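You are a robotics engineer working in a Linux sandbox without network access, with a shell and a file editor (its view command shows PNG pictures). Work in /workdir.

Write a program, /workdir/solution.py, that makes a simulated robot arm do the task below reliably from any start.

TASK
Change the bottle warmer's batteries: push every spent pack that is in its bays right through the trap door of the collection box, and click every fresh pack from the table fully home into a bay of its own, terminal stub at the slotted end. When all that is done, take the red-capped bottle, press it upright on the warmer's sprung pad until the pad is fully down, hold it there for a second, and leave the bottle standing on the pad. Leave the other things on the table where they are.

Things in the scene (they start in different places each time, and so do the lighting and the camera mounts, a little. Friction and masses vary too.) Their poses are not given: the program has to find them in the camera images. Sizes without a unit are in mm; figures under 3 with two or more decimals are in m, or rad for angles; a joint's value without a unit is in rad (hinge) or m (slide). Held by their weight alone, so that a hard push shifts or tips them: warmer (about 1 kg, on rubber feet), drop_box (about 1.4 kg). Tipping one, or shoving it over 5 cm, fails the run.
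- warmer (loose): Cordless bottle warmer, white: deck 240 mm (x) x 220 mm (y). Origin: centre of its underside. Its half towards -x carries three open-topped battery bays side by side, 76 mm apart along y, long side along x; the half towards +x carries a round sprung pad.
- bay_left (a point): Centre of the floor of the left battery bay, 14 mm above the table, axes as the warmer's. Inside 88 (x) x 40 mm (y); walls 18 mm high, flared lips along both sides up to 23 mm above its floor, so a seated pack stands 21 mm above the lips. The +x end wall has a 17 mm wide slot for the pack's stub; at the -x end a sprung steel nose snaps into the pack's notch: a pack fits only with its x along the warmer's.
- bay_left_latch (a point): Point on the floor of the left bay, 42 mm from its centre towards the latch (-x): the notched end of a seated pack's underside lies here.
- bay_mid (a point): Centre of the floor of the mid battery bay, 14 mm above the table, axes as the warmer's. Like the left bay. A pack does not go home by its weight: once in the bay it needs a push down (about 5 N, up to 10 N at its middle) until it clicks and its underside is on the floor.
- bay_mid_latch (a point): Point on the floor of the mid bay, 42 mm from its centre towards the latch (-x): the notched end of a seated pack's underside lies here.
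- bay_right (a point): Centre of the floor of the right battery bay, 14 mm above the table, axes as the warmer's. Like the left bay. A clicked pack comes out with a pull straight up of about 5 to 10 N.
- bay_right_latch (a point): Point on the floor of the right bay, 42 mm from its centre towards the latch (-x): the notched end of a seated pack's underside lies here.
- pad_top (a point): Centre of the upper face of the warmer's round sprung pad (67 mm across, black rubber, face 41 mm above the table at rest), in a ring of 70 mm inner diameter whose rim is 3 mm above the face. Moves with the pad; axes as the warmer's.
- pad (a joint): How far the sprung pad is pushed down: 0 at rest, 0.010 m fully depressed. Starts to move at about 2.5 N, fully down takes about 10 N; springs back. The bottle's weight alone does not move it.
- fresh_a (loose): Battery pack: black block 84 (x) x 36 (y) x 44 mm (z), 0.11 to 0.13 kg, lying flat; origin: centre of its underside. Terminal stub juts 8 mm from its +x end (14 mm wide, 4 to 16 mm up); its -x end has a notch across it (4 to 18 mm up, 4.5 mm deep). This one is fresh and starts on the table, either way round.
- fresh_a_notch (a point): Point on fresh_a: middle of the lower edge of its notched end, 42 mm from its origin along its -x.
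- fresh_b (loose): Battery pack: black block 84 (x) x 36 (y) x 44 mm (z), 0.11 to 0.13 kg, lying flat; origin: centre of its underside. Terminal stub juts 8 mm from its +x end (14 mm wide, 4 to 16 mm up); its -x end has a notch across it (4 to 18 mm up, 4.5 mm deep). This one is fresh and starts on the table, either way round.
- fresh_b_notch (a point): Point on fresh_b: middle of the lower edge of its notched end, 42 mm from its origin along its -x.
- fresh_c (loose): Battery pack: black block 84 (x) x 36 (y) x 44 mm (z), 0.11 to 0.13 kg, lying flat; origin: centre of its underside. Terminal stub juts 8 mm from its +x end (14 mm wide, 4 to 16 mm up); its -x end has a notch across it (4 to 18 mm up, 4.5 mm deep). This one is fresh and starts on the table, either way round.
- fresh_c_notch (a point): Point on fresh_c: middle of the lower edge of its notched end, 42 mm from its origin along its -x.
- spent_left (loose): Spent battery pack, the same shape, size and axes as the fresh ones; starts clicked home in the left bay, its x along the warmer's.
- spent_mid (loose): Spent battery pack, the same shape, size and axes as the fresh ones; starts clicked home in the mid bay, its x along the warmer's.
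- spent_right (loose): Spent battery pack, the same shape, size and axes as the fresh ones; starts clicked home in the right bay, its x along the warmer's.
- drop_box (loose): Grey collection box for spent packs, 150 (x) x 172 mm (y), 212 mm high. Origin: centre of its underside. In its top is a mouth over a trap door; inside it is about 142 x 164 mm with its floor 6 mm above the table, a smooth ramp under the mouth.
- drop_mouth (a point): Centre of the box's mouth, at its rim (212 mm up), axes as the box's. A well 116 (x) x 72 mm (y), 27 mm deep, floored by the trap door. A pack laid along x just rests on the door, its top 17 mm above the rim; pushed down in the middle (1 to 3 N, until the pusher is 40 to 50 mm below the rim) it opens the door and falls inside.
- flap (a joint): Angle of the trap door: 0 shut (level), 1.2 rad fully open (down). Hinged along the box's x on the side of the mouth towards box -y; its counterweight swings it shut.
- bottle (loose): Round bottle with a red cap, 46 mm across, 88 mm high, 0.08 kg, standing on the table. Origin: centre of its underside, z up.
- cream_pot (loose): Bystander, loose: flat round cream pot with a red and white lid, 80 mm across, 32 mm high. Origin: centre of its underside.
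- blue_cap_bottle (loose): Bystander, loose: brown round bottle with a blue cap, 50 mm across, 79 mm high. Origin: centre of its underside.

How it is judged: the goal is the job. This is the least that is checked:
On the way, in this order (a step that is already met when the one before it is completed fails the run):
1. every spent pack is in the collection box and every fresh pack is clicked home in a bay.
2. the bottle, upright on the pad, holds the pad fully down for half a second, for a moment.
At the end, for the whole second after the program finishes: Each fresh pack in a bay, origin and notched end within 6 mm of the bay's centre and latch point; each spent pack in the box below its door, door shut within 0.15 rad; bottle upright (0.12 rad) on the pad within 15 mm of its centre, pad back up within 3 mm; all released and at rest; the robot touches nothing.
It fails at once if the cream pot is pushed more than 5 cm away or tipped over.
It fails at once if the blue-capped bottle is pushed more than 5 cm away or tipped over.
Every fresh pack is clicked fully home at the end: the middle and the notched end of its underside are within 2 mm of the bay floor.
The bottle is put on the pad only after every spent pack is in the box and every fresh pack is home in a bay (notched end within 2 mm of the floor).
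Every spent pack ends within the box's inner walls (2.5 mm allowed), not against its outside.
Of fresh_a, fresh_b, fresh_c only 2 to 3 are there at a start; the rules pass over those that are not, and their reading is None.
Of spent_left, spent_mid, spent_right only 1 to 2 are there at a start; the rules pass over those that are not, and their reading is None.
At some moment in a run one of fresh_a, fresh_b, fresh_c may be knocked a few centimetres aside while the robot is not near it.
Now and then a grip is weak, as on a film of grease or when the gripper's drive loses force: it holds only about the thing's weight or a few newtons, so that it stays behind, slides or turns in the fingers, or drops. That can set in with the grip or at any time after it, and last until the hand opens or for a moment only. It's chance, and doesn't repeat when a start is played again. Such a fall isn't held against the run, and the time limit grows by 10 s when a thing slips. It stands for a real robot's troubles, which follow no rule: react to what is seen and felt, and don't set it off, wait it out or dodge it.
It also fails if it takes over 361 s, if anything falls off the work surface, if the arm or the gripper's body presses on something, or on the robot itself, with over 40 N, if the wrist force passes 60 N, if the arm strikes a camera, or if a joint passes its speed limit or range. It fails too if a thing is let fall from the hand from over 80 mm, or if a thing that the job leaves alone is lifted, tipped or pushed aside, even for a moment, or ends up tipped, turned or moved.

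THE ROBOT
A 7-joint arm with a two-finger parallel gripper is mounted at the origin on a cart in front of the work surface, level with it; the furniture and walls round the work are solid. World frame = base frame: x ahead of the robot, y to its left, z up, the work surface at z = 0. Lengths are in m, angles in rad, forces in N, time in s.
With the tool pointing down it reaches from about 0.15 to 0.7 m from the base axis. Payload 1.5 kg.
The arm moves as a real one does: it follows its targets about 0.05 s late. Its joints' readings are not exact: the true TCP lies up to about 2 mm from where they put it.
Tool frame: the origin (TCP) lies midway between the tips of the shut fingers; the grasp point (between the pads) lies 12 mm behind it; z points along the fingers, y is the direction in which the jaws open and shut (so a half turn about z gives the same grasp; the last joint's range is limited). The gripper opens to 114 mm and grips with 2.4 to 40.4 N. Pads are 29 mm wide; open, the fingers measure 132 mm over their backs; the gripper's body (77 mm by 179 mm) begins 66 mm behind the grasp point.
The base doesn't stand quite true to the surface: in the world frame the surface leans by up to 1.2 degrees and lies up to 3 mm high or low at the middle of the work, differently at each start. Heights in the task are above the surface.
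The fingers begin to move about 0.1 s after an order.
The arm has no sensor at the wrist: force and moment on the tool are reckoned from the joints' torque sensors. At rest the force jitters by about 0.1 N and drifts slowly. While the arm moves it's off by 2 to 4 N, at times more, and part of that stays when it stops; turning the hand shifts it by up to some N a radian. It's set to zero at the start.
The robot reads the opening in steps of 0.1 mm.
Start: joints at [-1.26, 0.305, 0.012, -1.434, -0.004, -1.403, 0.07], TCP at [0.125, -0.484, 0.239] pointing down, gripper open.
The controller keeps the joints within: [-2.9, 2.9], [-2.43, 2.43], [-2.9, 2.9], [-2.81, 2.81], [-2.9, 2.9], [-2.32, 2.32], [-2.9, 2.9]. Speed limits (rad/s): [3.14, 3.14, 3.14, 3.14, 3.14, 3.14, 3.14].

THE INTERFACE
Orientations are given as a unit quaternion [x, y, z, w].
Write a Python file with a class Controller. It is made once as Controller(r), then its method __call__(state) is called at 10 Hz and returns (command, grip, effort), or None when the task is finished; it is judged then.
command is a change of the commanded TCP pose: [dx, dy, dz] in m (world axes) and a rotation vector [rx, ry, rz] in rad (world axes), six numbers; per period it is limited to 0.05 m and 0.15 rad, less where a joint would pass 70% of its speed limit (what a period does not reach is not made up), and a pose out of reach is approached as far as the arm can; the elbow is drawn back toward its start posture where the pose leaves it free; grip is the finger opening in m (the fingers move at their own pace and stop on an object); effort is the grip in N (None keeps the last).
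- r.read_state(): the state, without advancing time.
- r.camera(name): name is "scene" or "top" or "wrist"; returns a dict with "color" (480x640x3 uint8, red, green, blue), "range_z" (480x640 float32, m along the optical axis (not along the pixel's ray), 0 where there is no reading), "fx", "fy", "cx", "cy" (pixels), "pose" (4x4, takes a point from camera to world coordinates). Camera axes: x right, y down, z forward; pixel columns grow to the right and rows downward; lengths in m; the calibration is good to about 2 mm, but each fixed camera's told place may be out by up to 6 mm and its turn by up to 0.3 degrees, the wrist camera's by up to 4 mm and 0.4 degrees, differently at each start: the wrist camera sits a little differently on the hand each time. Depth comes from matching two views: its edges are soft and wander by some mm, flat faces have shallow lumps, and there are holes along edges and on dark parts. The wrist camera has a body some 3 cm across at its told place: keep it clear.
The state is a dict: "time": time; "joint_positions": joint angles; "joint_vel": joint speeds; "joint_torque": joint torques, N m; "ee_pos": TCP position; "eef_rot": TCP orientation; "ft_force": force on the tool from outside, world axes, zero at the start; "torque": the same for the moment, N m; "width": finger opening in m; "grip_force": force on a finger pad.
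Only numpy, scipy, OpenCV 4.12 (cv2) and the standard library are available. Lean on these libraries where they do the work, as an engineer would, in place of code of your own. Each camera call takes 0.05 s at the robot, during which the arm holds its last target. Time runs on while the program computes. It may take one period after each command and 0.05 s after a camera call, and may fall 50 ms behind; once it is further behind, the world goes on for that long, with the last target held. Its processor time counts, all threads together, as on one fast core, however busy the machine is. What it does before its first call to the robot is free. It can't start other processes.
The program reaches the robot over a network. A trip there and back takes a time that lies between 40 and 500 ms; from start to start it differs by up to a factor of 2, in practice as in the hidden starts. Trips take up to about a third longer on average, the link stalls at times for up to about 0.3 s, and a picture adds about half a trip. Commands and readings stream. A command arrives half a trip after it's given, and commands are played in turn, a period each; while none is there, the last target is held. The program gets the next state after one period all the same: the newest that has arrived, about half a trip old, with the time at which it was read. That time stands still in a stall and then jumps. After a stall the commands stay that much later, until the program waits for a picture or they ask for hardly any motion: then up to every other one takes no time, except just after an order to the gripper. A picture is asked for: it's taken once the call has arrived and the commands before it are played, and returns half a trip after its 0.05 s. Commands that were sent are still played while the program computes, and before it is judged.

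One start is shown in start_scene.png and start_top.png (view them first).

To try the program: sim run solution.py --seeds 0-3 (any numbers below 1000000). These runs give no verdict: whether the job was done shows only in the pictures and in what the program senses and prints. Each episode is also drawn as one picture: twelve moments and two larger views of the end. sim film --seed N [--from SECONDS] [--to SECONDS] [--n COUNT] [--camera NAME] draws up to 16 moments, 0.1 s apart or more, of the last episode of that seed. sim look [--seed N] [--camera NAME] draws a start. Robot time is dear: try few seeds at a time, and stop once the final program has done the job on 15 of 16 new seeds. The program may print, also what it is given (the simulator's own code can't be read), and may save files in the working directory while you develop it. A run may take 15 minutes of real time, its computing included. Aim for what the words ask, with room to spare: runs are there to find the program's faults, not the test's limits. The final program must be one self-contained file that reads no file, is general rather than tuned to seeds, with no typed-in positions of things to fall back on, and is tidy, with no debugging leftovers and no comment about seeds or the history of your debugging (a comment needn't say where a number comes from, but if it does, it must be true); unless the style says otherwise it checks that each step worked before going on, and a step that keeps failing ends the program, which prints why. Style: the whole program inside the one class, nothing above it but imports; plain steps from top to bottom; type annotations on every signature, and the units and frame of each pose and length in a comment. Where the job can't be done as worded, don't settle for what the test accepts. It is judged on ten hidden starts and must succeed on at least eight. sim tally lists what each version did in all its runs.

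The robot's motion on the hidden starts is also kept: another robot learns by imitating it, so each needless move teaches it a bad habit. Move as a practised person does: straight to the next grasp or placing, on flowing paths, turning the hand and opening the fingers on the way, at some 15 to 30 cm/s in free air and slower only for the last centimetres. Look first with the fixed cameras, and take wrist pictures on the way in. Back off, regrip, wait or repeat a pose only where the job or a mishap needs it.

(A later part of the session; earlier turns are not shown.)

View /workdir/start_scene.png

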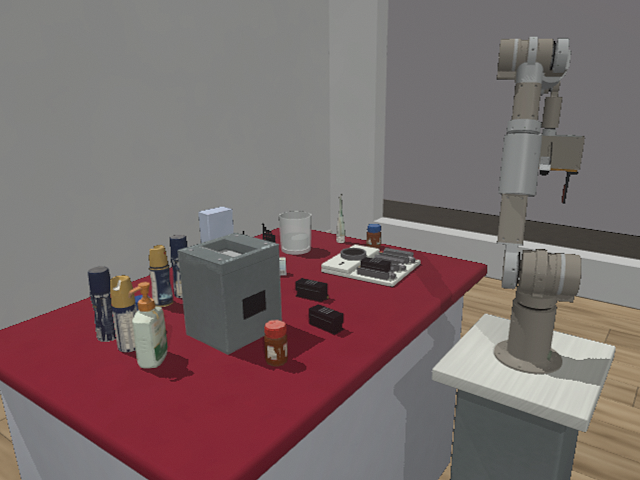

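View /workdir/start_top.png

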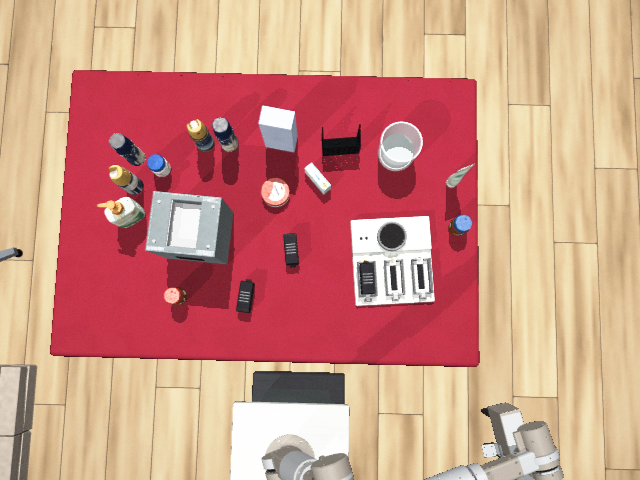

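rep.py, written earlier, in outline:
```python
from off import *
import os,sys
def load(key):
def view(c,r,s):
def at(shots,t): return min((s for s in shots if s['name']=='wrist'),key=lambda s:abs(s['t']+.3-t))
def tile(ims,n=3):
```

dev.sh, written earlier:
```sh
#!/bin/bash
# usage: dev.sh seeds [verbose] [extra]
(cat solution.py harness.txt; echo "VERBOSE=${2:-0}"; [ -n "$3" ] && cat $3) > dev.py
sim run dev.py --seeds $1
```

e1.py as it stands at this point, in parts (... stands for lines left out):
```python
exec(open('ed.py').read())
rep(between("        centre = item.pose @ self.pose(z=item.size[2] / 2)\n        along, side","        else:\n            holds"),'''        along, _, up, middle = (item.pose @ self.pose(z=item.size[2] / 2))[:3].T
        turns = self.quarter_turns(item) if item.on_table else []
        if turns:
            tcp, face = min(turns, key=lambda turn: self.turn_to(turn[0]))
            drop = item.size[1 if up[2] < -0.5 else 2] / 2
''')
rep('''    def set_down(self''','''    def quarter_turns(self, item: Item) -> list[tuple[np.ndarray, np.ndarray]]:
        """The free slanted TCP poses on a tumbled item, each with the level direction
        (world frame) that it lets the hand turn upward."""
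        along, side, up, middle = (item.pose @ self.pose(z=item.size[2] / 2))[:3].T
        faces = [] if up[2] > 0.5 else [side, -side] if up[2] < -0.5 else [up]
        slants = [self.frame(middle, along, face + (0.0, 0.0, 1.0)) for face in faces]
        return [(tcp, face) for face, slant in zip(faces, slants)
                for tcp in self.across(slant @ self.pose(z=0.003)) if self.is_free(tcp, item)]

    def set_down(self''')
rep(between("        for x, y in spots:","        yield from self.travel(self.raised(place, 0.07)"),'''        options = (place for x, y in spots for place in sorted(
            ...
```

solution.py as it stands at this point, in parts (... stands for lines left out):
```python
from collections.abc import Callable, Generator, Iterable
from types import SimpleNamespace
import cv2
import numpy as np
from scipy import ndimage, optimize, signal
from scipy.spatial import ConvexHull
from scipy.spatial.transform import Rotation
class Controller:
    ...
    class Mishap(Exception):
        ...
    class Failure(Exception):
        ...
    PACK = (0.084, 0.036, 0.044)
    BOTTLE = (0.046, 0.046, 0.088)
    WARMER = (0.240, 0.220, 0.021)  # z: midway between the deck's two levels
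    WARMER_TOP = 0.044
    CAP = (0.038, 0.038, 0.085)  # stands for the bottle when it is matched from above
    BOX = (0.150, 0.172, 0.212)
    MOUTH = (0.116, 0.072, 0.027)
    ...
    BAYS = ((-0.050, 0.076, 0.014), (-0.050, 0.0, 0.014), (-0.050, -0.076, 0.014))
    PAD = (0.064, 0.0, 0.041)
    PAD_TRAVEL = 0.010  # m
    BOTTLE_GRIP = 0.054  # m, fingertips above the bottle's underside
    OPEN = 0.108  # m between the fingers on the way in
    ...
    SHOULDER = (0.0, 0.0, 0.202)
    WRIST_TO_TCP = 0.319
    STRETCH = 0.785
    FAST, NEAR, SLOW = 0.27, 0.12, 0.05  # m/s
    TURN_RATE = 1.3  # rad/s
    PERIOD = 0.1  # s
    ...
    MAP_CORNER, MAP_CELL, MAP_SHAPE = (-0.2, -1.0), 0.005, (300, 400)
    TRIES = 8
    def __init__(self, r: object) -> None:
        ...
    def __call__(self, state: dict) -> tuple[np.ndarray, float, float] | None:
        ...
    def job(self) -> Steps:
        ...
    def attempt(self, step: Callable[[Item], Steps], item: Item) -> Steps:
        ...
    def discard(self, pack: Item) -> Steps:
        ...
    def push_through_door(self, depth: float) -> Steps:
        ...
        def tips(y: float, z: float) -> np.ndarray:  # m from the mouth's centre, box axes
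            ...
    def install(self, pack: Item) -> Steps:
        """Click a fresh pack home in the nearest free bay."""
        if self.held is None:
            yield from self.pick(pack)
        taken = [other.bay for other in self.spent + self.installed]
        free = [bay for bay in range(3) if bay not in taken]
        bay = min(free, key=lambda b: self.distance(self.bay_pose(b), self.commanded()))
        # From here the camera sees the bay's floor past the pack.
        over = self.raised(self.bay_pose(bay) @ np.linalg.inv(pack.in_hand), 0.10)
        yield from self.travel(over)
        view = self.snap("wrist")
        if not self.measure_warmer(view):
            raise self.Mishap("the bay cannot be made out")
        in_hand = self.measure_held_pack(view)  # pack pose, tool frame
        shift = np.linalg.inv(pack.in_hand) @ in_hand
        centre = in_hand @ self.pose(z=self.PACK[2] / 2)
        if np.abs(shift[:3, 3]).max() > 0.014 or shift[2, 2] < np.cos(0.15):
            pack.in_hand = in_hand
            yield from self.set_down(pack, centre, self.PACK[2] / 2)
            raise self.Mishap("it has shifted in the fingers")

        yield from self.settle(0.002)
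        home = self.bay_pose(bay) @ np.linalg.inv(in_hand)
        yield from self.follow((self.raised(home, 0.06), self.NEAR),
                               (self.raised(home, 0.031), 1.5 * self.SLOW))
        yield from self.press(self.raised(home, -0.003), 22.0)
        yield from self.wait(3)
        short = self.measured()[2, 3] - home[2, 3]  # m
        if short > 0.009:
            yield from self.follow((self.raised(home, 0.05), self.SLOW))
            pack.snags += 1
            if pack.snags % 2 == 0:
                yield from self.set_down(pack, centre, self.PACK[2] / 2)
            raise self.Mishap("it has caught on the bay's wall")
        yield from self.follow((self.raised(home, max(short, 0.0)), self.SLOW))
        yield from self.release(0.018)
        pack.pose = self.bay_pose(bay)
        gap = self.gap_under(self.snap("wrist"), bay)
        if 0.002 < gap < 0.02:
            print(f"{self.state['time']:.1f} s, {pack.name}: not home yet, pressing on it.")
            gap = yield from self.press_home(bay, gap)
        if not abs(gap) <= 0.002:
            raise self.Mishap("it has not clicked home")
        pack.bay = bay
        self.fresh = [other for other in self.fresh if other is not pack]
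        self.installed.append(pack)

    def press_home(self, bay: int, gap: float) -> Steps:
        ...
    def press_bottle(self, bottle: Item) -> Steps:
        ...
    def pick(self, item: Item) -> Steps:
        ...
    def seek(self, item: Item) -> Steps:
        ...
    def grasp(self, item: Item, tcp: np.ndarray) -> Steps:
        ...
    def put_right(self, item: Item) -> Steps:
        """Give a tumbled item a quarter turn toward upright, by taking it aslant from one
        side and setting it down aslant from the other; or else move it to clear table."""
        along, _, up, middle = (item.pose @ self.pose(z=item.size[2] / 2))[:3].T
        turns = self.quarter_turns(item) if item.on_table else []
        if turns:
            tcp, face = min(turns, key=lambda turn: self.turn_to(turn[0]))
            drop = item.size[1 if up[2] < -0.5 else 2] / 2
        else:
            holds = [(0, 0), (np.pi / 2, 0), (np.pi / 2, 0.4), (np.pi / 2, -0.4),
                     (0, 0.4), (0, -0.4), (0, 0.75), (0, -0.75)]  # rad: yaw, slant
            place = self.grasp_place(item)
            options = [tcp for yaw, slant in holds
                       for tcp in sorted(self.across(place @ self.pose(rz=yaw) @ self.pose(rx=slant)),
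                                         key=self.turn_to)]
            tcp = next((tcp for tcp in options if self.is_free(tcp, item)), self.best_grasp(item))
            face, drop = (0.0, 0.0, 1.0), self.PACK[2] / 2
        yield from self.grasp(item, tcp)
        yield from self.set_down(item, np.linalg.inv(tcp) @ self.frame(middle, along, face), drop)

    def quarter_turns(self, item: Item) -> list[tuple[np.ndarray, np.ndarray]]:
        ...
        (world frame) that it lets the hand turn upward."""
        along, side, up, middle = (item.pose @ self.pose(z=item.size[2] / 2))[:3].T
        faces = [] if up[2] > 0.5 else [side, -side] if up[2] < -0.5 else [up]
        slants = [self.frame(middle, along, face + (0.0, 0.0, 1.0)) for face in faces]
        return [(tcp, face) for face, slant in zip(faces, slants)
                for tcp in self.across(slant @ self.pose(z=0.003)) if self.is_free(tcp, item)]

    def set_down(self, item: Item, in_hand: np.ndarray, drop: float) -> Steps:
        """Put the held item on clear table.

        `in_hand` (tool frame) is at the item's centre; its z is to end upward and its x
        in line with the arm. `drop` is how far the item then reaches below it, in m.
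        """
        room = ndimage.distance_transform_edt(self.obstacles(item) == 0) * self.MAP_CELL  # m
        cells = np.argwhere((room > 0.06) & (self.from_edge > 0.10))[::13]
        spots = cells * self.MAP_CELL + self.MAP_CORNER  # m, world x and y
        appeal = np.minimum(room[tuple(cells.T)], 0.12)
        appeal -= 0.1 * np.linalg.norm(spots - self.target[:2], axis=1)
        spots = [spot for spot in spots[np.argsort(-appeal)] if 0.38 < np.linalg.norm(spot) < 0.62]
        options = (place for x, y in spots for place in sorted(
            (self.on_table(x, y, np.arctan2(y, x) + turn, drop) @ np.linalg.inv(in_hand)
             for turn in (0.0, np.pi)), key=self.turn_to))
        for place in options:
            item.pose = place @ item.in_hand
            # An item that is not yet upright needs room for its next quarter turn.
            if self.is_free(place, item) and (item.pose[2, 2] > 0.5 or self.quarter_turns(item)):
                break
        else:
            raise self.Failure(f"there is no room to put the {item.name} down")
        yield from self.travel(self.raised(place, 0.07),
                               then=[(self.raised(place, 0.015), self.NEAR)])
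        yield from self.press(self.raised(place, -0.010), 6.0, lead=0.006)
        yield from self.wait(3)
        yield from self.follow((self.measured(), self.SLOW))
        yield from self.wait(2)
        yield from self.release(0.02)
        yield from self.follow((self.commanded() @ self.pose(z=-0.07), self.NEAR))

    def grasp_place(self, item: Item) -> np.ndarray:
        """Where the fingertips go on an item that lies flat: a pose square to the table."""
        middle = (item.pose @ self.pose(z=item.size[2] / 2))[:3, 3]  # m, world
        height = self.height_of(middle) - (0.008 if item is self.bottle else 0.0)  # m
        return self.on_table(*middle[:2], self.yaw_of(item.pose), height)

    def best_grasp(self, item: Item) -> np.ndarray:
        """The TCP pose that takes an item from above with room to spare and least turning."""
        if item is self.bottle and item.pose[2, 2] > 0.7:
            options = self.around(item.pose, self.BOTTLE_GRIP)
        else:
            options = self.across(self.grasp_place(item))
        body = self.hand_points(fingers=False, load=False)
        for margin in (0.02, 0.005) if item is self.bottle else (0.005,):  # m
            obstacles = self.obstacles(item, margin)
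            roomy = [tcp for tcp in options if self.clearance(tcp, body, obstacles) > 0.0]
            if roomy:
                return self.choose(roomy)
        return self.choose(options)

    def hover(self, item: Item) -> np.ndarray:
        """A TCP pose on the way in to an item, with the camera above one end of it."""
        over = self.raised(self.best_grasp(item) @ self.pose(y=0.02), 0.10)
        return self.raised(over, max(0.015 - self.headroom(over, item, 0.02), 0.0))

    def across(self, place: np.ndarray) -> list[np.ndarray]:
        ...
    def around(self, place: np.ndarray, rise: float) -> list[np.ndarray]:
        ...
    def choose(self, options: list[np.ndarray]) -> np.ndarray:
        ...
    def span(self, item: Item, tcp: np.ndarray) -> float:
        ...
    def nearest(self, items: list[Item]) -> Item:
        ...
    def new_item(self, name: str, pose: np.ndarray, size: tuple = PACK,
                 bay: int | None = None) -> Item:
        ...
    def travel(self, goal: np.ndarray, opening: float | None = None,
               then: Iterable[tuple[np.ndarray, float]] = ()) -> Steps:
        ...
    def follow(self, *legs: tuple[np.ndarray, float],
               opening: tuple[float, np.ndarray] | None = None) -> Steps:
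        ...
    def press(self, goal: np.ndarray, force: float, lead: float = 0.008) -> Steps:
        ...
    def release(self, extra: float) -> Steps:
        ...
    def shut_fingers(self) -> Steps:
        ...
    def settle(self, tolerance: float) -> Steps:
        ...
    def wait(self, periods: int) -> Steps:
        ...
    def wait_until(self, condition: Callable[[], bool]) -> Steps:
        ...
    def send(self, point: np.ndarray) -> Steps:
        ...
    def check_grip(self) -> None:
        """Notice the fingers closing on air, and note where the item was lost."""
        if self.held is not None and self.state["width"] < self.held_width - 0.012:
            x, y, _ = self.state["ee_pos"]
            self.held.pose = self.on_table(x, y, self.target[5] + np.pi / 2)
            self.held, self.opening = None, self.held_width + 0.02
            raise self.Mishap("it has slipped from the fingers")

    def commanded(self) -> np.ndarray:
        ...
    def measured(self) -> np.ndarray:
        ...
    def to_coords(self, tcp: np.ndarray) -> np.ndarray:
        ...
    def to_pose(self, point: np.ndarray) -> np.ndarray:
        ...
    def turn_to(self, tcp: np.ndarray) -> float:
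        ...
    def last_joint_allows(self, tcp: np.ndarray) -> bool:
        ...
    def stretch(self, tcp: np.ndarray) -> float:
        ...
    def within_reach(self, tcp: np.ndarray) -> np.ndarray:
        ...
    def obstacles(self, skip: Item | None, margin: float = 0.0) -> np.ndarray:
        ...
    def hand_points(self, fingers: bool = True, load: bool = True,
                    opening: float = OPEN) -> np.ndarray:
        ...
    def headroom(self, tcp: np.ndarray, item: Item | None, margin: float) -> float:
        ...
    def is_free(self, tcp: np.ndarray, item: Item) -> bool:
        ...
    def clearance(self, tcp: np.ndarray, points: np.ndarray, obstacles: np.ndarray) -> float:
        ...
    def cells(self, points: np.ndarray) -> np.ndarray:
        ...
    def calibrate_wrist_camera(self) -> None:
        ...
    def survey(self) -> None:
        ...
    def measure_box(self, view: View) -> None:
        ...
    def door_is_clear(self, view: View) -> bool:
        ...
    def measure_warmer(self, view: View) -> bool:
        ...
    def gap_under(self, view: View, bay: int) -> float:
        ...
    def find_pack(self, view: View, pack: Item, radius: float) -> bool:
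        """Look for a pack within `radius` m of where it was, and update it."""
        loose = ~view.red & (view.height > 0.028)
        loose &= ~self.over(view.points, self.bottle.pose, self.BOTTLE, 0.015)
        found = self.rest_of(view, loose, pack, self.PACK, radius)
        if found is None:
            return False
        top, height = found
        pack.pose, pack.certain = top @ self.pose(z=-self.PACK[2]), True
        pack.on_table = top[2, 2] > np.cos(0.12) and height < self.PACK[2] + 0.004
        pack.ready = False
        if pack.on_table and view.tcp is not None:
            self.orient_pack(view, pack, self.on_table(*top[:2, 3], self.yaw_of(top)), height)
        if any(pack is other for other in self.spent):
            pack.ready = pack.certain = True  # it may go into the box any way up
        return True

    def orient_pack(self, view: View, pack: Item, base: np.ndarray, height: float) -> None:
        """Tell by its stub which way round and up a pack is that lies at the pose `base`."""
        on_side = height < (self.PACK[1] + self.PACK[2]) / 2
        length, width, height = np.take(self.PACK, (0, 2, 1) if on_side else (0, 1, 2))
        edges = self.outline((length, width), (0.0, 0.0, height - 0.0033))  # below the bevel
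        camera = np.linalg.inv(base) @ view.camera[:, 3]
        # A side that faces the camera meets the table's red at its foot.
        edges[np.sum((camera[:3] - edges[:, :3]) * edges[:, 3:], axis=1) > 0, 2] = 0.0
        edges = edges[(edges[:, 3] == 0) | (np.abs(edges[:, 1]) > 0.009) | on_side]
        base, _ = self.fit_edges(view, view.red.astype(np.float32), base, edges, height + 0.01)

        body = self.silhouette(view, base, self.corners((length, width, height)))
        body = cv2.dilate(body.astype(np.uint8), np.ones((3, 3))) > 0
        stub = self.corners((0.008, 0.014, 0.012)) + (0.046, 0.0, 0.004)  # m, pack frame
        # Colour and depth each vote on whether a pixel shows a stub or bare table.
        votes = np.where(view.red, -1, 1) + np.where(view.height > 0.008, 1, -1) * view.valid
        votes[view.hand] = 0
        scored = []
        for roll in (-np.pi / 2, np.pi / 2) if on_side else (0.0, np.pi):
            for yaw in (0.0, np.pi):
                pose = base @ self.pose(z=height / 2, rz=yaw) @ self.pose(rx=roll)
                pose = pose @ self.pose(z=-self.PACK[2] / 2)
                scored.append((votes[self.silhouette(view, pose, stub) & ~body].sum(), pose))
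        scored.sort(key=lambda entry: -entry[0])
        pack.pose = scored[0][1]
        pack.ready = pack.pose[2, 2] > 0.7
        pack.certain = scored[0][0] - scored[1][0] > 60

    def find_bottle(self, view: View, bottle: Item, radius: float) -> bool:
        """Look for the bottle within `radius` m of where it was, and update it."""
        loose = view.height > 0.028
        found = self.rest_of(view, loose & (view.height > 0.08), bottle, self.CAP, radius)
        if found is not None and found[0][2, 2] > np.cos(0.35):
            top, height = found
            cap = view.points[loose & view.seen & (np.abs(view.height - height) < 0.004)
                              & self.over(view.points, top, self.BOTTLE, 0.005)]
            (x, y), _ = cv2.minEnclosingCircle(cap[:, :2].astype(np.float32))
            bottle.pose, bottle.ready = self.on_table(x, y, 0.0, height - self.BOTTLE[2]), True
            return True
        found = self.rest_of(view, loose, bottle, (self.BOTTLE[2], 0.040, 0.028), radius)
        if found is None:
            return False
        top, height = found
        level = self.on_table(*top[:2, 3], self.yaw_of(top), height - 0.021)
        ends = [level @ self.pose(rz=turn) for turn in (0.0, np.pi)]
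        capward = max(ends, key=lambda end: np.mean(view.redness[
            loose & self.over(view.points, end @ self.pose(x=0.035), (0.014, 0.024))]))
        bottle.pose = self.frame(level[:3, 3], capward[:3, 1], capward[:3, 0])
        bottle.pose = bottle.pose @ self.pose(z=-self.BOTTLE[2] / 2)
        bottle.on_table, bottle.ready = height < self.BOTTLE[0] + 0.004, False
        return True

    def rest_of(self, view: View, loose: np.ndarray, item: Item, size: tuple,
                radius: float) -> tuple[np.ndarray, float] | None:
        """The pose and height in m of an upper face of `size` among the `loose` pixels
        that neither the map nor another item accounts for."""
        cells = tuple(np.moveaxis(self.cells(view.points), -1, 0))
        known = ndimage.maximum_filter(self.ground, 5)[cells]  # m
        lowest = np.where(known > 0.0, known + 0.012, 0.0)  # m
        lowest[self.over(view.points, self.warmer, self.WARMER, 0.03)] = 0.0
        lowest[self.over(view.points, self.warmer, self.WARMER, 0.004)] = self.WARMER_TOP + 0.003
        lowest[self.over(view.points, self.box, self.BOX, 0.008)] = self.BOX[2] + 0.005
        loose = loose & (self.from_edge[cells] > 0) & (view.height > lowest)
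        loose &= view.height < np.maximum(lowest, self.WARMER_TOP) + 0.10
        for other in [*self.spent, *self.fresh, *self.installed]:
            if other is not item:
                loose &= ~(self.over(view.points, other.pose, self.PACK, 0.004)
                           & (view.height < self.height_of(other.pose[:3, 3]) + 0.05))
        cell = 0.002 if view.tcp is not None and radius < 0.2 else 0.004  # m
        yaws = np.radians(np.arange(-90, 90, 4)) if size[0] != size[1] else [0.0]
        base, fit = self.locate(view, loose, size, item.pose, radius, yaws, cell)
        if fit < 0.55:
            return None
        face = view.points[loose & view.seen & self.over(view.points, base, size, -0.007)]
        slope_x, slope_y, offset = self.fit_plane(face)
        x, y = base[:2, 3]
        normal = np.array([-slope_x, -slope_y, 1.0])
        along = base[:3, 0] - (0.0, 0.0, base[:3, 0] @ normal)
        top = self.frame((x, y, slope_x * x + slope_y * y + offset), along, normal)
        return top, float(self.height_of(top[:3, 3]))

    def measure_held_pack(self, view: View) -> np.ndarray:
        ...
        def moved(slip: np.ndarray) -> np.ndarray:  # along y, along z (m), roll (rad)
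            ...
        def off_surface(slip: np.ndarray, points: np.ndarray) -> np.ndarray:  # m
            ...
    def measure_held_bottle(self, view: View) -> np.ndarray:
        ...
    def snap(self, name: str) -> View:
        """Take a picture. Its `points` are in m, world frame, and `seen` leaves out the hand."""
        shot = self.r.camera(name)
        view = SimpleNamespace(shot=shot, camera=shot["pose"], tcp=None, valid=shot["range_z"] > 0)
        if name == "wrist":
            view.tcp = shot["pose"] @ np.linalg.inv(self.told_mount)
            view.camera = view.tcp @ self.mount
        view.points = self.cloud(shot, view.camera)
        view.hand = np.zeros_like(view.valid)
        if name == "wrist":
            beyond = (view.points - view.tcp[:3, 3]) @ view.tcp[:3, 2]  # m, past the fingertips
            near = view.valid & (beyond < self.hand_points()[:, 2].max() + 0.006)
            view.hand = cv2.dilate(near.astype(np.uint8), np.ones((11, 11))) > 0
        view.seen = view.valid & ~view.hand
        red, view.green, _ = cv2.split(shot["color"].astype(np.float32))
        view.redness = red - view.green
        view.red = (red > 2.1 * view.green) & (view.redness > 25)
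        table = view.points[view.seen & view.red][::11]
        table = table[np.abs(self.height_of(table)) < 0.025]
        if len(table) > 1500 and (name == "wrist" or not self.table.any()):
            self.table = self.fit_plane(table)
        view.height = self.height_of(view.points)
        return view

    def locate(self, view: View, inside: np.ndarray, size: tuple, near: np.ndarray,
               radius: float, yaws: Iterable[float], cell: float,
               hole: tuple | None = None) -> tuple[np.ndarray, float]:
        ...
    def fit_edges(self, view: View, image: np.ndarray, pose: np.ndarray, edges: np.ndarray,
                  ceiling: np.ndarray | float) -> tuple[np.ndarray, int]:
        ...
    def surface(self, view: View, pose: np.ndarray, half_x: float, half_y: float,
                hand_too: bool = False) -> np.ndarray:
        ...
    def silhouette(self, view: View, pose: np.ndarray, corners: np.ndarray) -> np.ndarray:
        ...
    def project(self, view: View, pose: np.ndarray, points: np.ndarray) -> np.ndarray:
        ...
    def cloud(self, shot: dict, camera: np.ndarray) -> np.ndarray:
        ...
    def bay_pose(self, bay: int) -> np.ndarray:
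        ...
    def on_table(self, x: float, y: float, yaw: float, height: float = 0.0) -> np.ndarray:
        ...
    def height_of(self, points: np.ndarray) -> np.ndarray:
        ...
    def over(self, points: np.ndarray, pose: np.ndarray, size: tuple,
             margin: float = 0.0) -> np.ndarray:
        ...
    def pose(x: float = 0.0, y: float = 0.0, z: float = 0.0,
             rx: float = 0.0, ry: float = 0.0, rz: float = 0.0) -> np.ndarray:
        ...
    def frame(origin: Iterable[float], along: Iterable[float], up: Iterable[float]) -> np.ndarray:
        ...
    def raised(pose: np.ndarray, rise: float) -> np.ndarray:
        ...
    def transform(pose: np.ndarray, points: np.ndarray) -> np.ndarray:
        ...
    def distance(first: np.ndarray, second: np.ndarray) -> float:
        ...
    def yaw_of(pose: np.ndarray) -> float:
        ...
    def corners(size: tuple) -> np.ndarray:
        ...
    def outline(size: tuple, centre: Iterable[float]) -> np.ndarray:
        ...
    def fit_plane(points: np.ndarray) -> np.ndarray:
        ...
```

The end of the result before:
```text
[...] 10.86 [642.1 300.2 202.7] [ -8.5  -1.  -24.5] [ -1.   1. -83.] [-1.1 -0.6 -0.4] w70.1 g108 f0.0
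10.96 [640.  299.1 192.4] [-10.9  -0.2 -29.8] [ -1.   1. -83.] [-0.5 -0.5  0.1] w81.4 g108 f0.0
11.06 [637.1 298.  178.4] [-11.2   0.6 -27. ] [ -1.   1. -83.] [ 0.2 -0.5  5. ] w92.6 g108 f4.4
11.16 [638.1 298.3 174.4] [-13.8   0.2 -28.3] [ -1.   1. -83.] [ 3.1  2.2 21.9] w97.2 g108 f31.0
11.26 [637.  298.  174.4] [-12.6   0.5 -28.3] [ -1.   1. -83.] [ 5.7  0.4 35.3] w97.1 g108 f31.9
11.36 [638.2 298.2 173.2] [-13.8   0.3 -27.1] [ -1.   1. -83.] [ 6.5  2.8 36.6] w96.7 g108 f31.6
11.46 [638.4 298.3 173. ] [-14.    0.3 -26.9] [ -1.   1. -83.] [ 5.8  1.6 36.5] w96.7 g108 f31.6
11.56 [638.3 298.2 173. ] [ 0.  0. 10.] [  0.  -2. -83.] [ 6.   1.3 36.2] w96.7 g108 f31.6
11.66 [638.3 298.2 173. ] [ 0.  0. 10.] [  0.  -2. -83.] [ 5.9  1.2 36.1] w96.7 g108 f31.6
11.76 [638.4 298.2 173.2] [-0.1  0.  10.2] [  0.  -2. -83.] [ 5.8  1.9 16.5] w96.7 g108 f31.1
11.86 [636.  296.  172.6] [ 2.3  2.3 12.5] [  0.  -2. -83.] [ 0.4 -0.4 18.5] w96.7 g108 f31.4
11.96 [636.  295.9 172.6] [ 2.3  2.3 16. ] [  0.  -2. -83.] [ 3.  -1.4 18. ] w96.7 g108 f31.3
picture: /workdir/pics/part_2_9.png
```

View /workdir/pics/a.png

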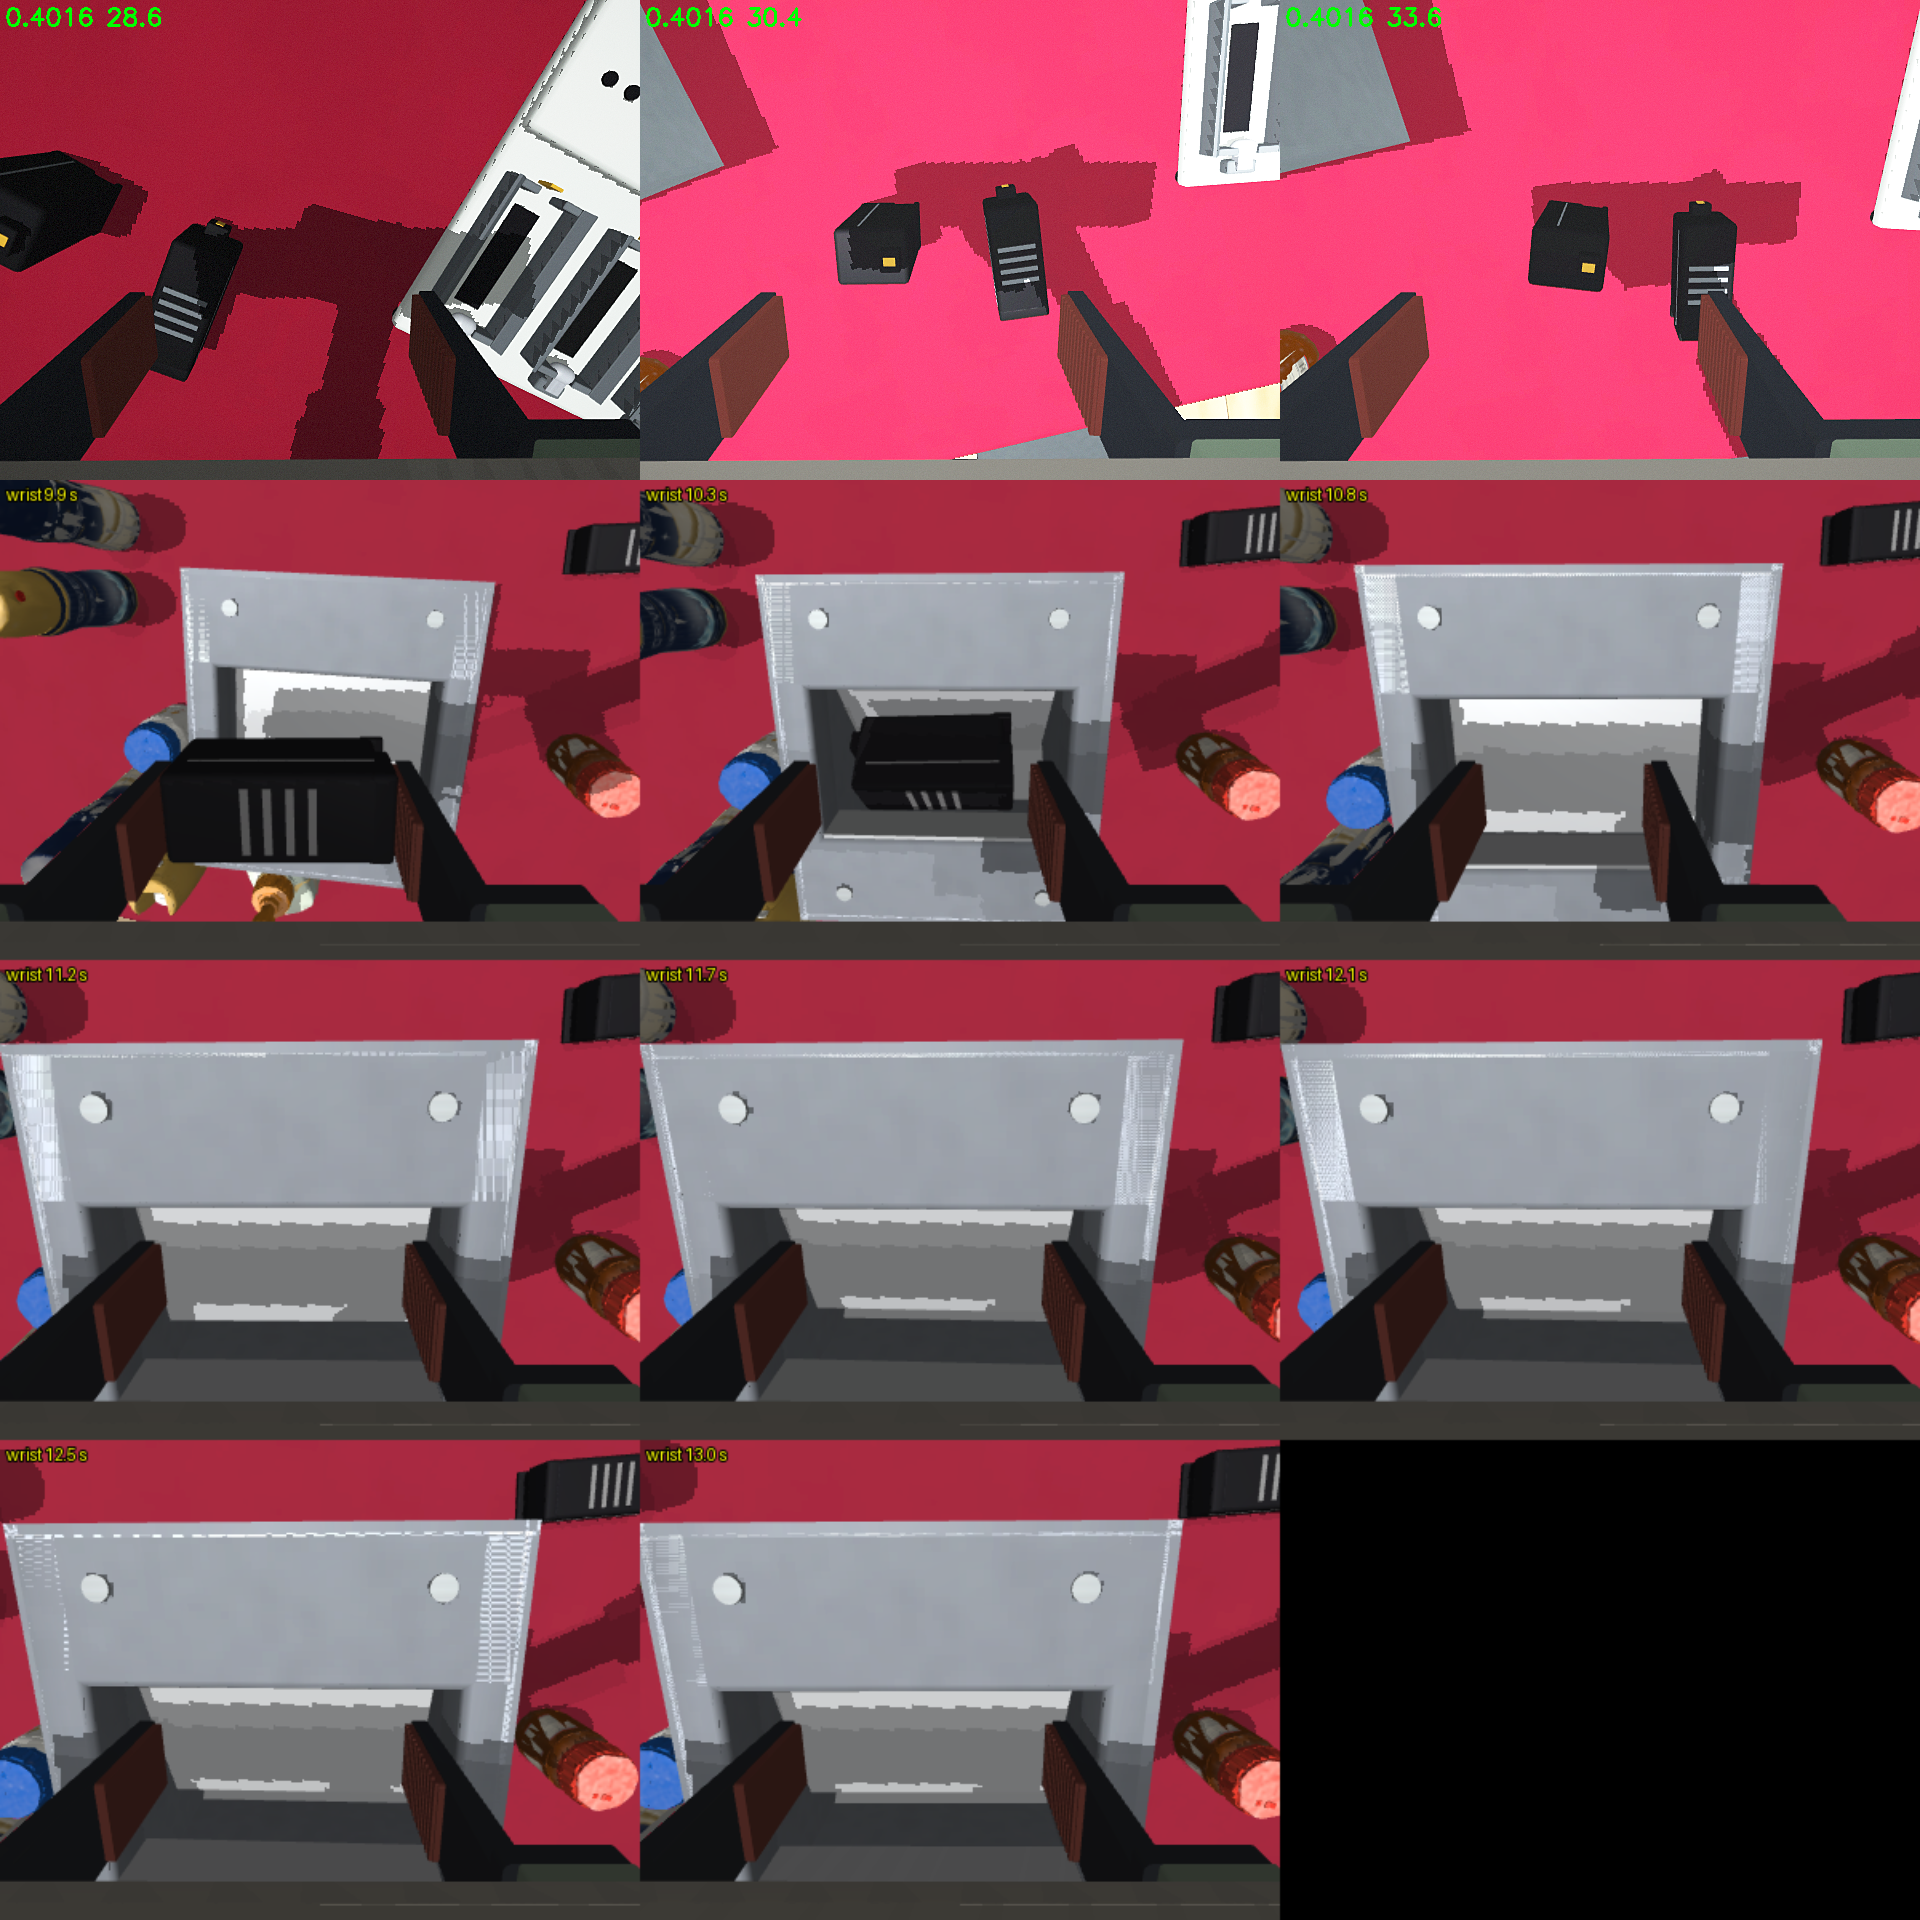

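```bash
cd /workdir; cat > e1.py <<'E'
exec(open('ed.py').read())
rep('''            x, y, _ = self.state["ee_pos"]
            self.held.pose = self.on_table(x, y, self.target[5] + np.pi / 2)
            self.held, self.opening = None, self.held_width + 0.02
''','''            x, y, _ = self.state["ee_pos"]
            below = self.obstacles(self.held)[tuple(self.cells(self.state["ee_pos"]))]  # m
            self.held.pose = self.on_table(x, y, self.target[5] + np.pi / 2, below)
            self.held, self.opening = None, self.held_width
''')
rep('''        return self.raised(over, max(0.015 - self.headroom(over, item, 0.02), 0.0))
''','''        room = self.clearance(over, self.hand_points(), self.obstacles(item, 0.02))  # m
        return self.raised(over, max(0.015 - room, 0.0))
''')
rep(between("        along, _, up, middle = (item.pose","        else:\n            holds"),'''        middle, along = self.middle(item), self.jaw_axis(item)
        turns = self.quarter_turns(item) if item.on_table else []
        if turns:
            tcp, face = min(turns, key=lambda turn: self.turn_to(turn[0]))
''')
rep("            face, drop = (0.0, 0.0, 1.0), self.PACK[2] / 2\n","            face = (0.0, 0.0, 1.0)\n")
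rep("self.frame(middle, along, face), drop)","self.frame(middle, along, face))")
rep('''        along, side, up, middle = (item.pose @ self.pose(z=item.size[2] / 2))[:3].T
''','''        middle, along = self.middle(item), self.jaw_axis(item)
        side, up = item.pose[:3, 1], item.pose[:3, 2]
''')
rep("centre, self.PACK[2] / 2)","centre)",0)
rep("in_hand: np.ndarray, drop: float) -> Steps:","in_hand: np.ndarray) -> Steps:")
rep('''        in line with the arm. `drop` is how far the item then reaches below it, in m.
        """
''','''        in line with the arm.
        """
        corners = self.transform(np.linalg.inv(in_hand) @ item.in_hand, self.corners(item.size))
        drop = -corners[:, 2].min()  # m, from its centre down to its lowest corner
''')
rep(between("        middle = (item.pose @ self.pose(z=item.size[2] / 2))[:3, 3]  # m, world","    def best_grasp("),'''        middle, along = self.middle(item), self.jaw_axis(item)
        height = self.height_of(middle) - (0.008 if item is self.bottle else 0.0)  # m
        return self.on_table(*middle[:2], np.arctan2(along[1], along[0]), height)

    def middle(self, item: Item) -> np.ndarray:
        """The item's centre in m, world frame."""
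        return (item.pose @ self.pose(z=item.size[2] / 2))[:3, 3]

    def jaw_axis(self, item: Item) -> np.ndarray:
        """The world direction along which an item is gripped: its x, unless that is upright."""
        return item.pose[:3, 1 if abs(item.pose[2, 0]) > 0.7 else 0]

''')
rep(between("        found = self.rest_of(view, loose, pack, self.PACK, radius)","    def orient_pack("),'''        length, width, tall = self.PACK
        flat = self.upper_face(view, loose, pack, self.PACK, radius)
        on_end = self.upper_face(view, loose & (view.height > 0.07), pack, (tall, width, length), radius)
        if flat is None and on_end is None:
            return False
        pack.ready, pack.certain = False, True
        if on_end is not None and (flat is None or on_end.fit > flat.fit):
            # It stands on its notched end, with the stub on top, nearer the underside.
            top = on_end.pose
            ends = [np.mean(self.surface(view, top @ self.pose(x=x), 0.006, 0.007)) for x in (-0.012, 0.012)]
            up = top[:3, 0] * np.sign(ends[0] - ends[1])
            pack.pose = self.frame(top[:3, 3], top[:3, 2], up) @ self.pose(x=-length / 2, z=-tall / 2)
            pack.on_table = on_end.height < length + 0.006
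            return True
        top = flat.pose
        pack.pose = top @ self.pose(z=-tall)
        pack.on_table = top[2, 2] > np.cos(0.12) and flat.height < tall + 0.004
        if pack.on_table and view.tcp is not None:
            self.orient_pack(view, pack, self.on_table(*top[:2, 3], self.yaw_of(top)), flat.height)
        if any(pack is other for other in self.spent):
            pack.ready = pack.certain = True  # it may go into the box on any long side
        return True

''')
rep(between("        found = self.rest_of(view, loose & (view.height > 0.08)","            cap = view.points"),'''        face = self.upper_face(view, loose & (view.height > 0.08), bottle, self.CAP, radius)
        if face is not None and face.pose[2, 2] > np.cos(0.35):
            top, height = face.pose, face.height
''')
rep('''        found = self.rest_of(view, loose, bottle, (self.BOTTLE[2], 0.040, 0.028), radius)
        if found is None:
            return False
        top, height = found
''','''        face = self.upper_face(view, loose, bottle, (self.BOTTLE[2], 0.040, 0.028), radius)
        if face is None:
            return False
        top, height = face.pose, face.height
''')
rep('''    def rest_of(self, view: View, loose: np.ndarray, item: Item, size: tuple,
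                radius: float) -> tuple[np.ndarray, float] | None:
        """The pose and height in m of an upper face of `size` among the `loose` pixels
        that neither the map nor another item accounts for."""''','''    def upper_face(self, view: View, loose: np.ndarray, item: Item, size: tuple,
                   radius: float) -> SimpleNamespace | None:
        """The `pose`, `height` (m) and `fit` of the top of a block of `size` near `item`,
        among the `loose` pixels that neither the map nor another item accounts for."""''')
rep("        return top, float(self.height_of(top[:3, 3]))","        return SimpleNamespace(pose=top, height=float(self.height_of(top[:3, 3])), fit=fit)")
rep("        if fit < 0.55:\n","        if fit < (0.65 if view.tcp is None else 0.55):\n")
rep('''        if len(table) > 1500 and (name == "wrist" or not self.table.any()):
            self.table = self.fit_plane(table)
''','''        plane = self.fit_plane(table) if len(table) > 1500 else self.table
        if name == "wrist" or not self.table.any():
            self.table = plane
        else:  # the wrist camera knows the table better
            slope_x, slope_y, offset = (self.table - plane).tolist()
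            view.points[..., 2] += view.points[..., :2] @ (slope_x, slope_y) + offset
''')
save()
h=open('rep.py').read();open('rep.py','w').write(h)
E
python3 e1.py; cat > v10.py <<'E'
from rep import *
c,r,shots,d=load('0.4016');c.spent=[]
p=max(c.fresh,key=lambda p:p.pose[1,3])
for s in shots:
    if 28<s['t']<37:
        p.pose=c.on_table(.49,.05,0);V=view(c,r,s);t=time.time();ok=c.find_pack(V,p,.1 if s['name']=='wrist' else .45);print(s['name'],ok,c.middle(p)*1e3,p.pose[:3,0],p.pose[:3,2],p.on_table,len(c.quarter_turns(p)),round(time.time()-t,2))
E
python3 v10.py; ./dev.sh 9 1 inj2.txt | grep -v -e settle -e edges | cut -c1-150
```

```text
wrist False [490.04  49.75  32.4 ] [ 1.  0. -0.] [ 0.   -0.01  1.  ] True 0 0.13
top True [487.42  74.52  53.1 ] [0.21 0.28 0.94] [-0.26 -0.91  0.33] True 2 0.17
wrist True [484.24  80.17  49.93] [0.2  0.2  0.96] [-0.27 -0.93  0.25] True 2 0.15
top False [490.07  49.64  26.01] [ 1.  0. -0.] [ 0.   -0.02  1.  ] True 0 0.12
wrist True [484.62  80.98  49.94] [0.15 0.2  0.97] [-0.27 -0.94  0.23] True 2 0.14
wrist True [484.62  81.45  49.32] [0.21 0.15 0.96] [-0.27 -0.94  0.21] True 2 0.14
top False [490.09  49.65  25.84] [ 1.  0. -0.] [ 0.   -0.02  1.  ] True 0 0.13
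wrist True [484.14  83.61  49.48] [0.21 0.14 0.97] [-0.27 -0.94  0.2 ] True 2 0.13
top False [490.09  49.64  26.21] [ 1.  0. -0.] [ 0.   -0.02  1.  ] True 0 0.12
wrist True [485.13  81.55  49.16] [0.17 0.18 0.97] [-0.27 -0.94  0.22] True 2 0.13
top False [490.09  49.64  25.81] [ 1.  0. -0.] [ 0.   -0.02  1.  ] True 0 0.12
seed 9: ran (134.07 s, 6.92 s of it while the program computed)
  peaks (forces smoothed over 0.04 s; joint_speed as a share of its limit): {'wrist_N': 12.02, 'joint_speed': 0.56}
  printed:
    0.0 mount [-0.9  1.3 -0. ] spent [1] fresh 3 W [ 582.2 -251.9    1.6] [-0.3  0.8  6. ] B [647.1 297.2  -3.3] [-0.3  0.8 10. ]
    3.8 grasp spent pack [ 524.8 -261.4   36.9] [178.9  -0.5 -83.6]
    9.3 box [639.6 297.2  -4.7] [-0.6  1.1  7. ] 0.56
    9.3 inhand [-0.2  0.  21.2] [-180.    0.  -90.] exp [ 0.3 -0.  21.7] [180.   0. -90.]
    9.8 INJECT drop over box
    10.4 s, spent pack: it has slipped from the fingers.
    11.5 pack False 0.1 [643.3 300.8 207.2] [-0.6  1.1  7. ] True True True 0.28
    11.5 pack False 0.45 [643.3 300.8 207.2] [-0.6  1.1  7. ] True True True 0.44
    12.8 pack False 0.45 [643.3 300.8 207.2] [-0.6  1.1  7. ] True True True 0.37
    12.8 pack False 0.8 [643.3 300.8 207.2] [-0.6  1.1  7. ] True True True 0.44
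    12.8 door True 5844 [-1.5 -1.1 -0.3  0.4  0.9]
    The pack was lost over the mouth and is nowhere outside the box.
    15.5 pack True 0.1 [429.6 150.8  43.1] [-179.7   -1.2 -158.3] True False True 0.0
    15.7 grasp fresh pack [430.  148.6  23.2] [179.2  44.8 -69.4]
    21.5 press short 19.3 Fz [-2, -3, -3, -2, 2] Fxy [0.9 1.7] lat [ 0.1 -0. ]
    24.8 pack True 0.1 [429.4 158.2  16.9] [89.8  1.2 26.6] True False False 0.0
    25.8 pack True 0.1 [434.9 152.7  16.9] [89.6  1.1 18.6] True False False 0.0
    26.8 pack False 0.1 [434.9 152.7  16.9] [89.6  1.1 18.6] True False False 0.0
    26.8 pack False 0.45 [434.9 152.7  16.9] [89.6  1.1 18.6] True False False 0.38
    28.7 pack True 0.45 [443.4 120.   16.9] [  90.4   -1.1 -160.5] True False True 0.0
    28.7 s, fresh pack: it cannot be made out.
    30.3 pack True 0.1 [434.6 152.4  16.9] [89.6  1.1 18.8] True False False 0.0
    31.2 pack True 0.1 [444.  121.3  17.1] [  90.4   -1.1 -161.1] True False True 0.0
    31.4 grasp fresh pack [436.2 144.1  19.1] [179.2 -45.2 -70. ]
    37.6 press short 11.8 Fz [-4, -3, -3, -2, -1, -4, -3, 1] Fxy [1.5 1.3] lat [0.2 0.1]
    40.9 pack True 0.1 [434.4 144.5  -1. ] [   0.4   -1.1 -161.5] True True True 0.0
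    41.1 grasp fresh pack [434.7 144.8  21. ] [178.9  -0.4 -71.5]
    46.0 inhand [-1.2  0.  21.4] [-179.9    0.    90. ] exp [-0.1 -0.  21.7] [180.   0.  90.]
    46.9 INJECT weak
    48.4 press short 3.2 Fz [-2, -2, -3, -2, -2, -2, 0, 0, -1, -3, -3] Fxy [4.4 1.5] lat [ 0.4 -0.1]
    49.3 gap 0.42
    51.4 pack True 0.1 [388.5  44.8   0.9] [-0.   0.9  8.5] True True True 0.0
    52.6 pack False 0.1 [388.5  44.8   0.9] [-0.   0.9  8.5] True True True 0.0
    52.6 pack False 0.45 [388.5  44.8   0.9] [-0.   0.9  8.5] True True True 0.39
    54.5 pack True 0.45 [388.7  45.7   0.3] [0.  0.9 8.7] True True True 0.0
    56.1 pack False 0.1 [388.7  45.7   0.3] [0.  0.9 8.7] True True True 0.0
    56.1 pack False 0.45 [388.7  45.7   0.3] [0.  0.9 8.7] True True True 0.39
    58.0 pack True 0.45 [388.7  46.2   0.3] [0.  0.9 9. ] True True False 0.0
    58.0 s, fresh pack: it cannot be made out.
    59.7 pack False 0.1 [388.7  46.2   0.3] [0.  0.9 9. ] True True False 0.0
    59.7 pack False 0.45 [388.7  46.2   0.3] [0.  0.9 9. ] True True False 0.4
    61.6 pack True 0.45 [388.   45.7   0.3] [0.  0.9 9.1] True True False 0.0
    63.2 pack False 0.1 [388.   45.7   0.3] [0.  0.9 9.1] True True False 0.0
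    63.2 pack False 0.45 [388.   45.7   0.3] [0.  0.9 9.1] True True False 0.43
    65.1 pack True 0.45 [388.8  45.9   0.2] [-0.   0.9  8.5] True True False 0.0
    66.7 pack False 0.1 [388.8  45.9   0.2] [-0.   0.9  8.5] True True False 0.0
    66.7 pack False 0.45 [388.8  45.9   0.2] [-0.   0.9  8.5] True True False 0.41
    68.7 pack True 0.45 [388.7  46.4   0.2] [-0.   0.9  8.4] True True False 0.0
    68.7 s, fresh pack: it cannot be made out.
    70.2 pack False 0.1 [388.7  46.4   0.2] [-0.   0.9  8.4] True True False 0.0
    70.2 pack False 0.45 [388.7  46.4   0.2] [-0.   0.9  8.4] True True False 0.41
    72.2 pack True 0.45 [388.8  45.9   0.3] [-0.   0.9  8.7] True True True 0.0
    73.8 pack False 0.1 [388.8  45.9   0.3] [-0.   0.9  8.7] True True True 0.0
    73.8 pack False 0.45 [388.8  45.9   0.3] [-0.   0.9  8.7] True True True 0.43
    75.7 pack True 0.45 [388.6  46.4   0.2] [-0.   0.9  8.8] True True False 0.0
    77.3 pack False 0.1 [388.6  46.4   0.2] [-0.   0.9  8.8] True True False 0.0
    77.3 pack False 0.45 [388.6  46.4   0.2] [-0.   0.9  8.8] True True False 0.43
    79.2 pack True 0.45 [388.6  45.9   0.2] [0.  0.9 9.1] True True True 0.0
    79.2 s, fresh pack: it cannot be made out.
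    80.8 pack False 0.1 [388.6  45.9   0.2] [0.  0.9 9.1] True True True 0.0
    80.8 pack False 0.45 [388.6  45.9   0.2] [0.  0.9 9.1] True True True 0.41
    82.7 pack True 0.45 [388.7  46.    0.2] [-0.   0.9  8.7] True True True 0.0
    84.4 pack False 0.1 [388.7  46.    0.2] [-0.   0.9  8.7] True True True 0.0
    84.4 pack False 0.45 [388.7  46.    0.2] [-0.   0.9  8.7] True True True 0.43
    86.3 pack True 0.45 [388.7  45.5   0.2] [-0.   0.9  9. ] True True True 0.0
    87.9 pack False 0.1 [388.7  45.5   0.2] [-0.   0.9  9. ] True True True 0.0
    87.9 pack False 0.45 [388.7  45.5   0.2] [-0.   0.9  9. ] True True True 0.42
    89.9 pack True 0.45 [388.6  46.    0.3] [0.  0.9 9.3] True True False 0.0
    89.9 s, fresh pack: it cannot be made out.
    91.5 pack False 0.1 [388.6  46.    0.3] [0.  0.9 9.3] True True False 0.0
    91.5 pack False 0.45 [388.6  46.    0.3] [0.  0.9 9.3] True True False 0.42
    93.5 pack True 0.45 [388.6  45.9   0.2] [-0.   0.9  8.7] True True False 0.0
    95.1 pack False 0.1 [388.6  45.9   0.2] [-0.   0.9  8.7] True True False 0.0
    95.1 pack False 0.45 [388.6  45.9   0.2] [-0.   0.9  8.7] True True False 0.4
    97.1 pack True 0.45 [388.6  46.2   0.2] [-0.   0.9  9. ] True True False 0.0
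    98.7 pack False 0.1 [388.6  46.2   0.2] [-0.   0.9  9. ] True True False 0.0
    98.7 pack False 0.45 [388.6  46.2   0.2] [-0.   0.9  9. ] True True False 0.41
    100.7 pack True 0.45 [388.7  45.8   0.2] [-0.   0.9  9. ] True True False 0.0
    100.7 s, fresh pack: it cannot be made out.
    102.2 pack False 0.1 [388.7  45.8   0.2] [-0.   0.9  9. ] True True False 0.0
    102.2 pack False 0.45 [388.7  45.8   0.2] [-0.   0.9  9. ] True True False 0.39
    104.2 pack True 0.45 [388.6  46.3   0.2] [0.  0.9 9.1] True True False 0.0
    105.8 pack False 0.1 [388.6  46.3   0.2] [0.  0.9 9.1] True True False 0.0
    105.8 pack False 0.45 [388.6  46.3   0.2] [0.  0.9 9.1] True True False 0.4
    107.7 pack True 0.45 [387.9  45.8   0.3] [0.  0.9 9.2] True True False 0.0
    109.2 pack False 0.1 [387.9  45.8   0.3] [0.  0.9 9.2] True True False 0.0
    109.2 pack False 0.45 [387.9  45.8   0.3] [0.  0.9 9.2] True True False 0.4
    111.2 pack True 0.45 [388.7  45.9   0.2] [-0.   0.9  8.8] True True False 0.0
    111.2 s, fresh pack: it cannot be made out.
    112.7 pack False 0.1 [388.7  45.9   0.2] [-0.   0.9  8.8] True True False 0.0
    112.7 pack False 0.45 [388.7  45.9   0.2] [-0.   0.9  8.8] True True False 0.43
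    114.6 pack True 0.45 [388.7  46.3   0.2] [-0.   0.9  8.8] True True False 0.0
    116.2 pack False 0.1 [388.7  46.3   0.2] [-0.   0.9  8.8] True True False 0.0
    116.2 pack False 0.45 [388.7  46.3   0.2] [-0.   0.9  8.8] True True False 0.43
    118.2 pack True 0.45 [388.7  45.8   0.2] [0.  0.9 9. ] True True False 0.0
    119.7 pack False 0.1 [388.7  45.8   0.2] [0.  0.9 9. ] True True False 0.0
    119.7 pack False 0.45 [388.7  45.8   0.2] [0.  0.9 9. ] True True False 0.4
    121.7 pack True 0.45 [388.6  46.3   0.3] [0.  0.9 9.1] True True False 0.0
    121.7 s, fresh pack: it cannot be made out.
    123.3 pack False 0.1 [388.6  46.3   0.3] [0.  0.9 9.1] True True False 0.0
    123.3 pack False 0.45 [388.6  46.3   0.3] [0.  0.9 9.1] True True False 0.38
    125.2 pack True 0.45 [388.6  45.8   0.3] [0.  0.9 9.4] True True False 0.0
    126.9 pack False 0.1 [388.6  45.8   0.3] [0.  0.9 9.4] True True False 0.0
    126.9 pack False 0.45 [388.6  45.8   0.3] [0.  0.9 9.4] True True False 0.42
    128.8 pack True 0.45 [388.6  45.9   0.2] [-0.   0.9  8.8] True True False 0.0
    130.4 pack False 0.1 [388.6  45.9   0.2] [-0.   0.9  8.8] True True False 0.0
    130.4 pack False 0.45 [388.6  45.9   0.2] [-0.   0.9  8.8] True True False 0.41
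    132.4 pack True 0.45 [388.6  46.3   0.2] [-0.   0.9  8.9] True True False 0.0
    132.4 s, fresh pack: it cannot be made out.
    Giving up: 8 tries with the fresh pack went wrong.
    key 0.3973
seed 9 drawn, picture: /workdir/pics/film_23_9.png
1 run
```

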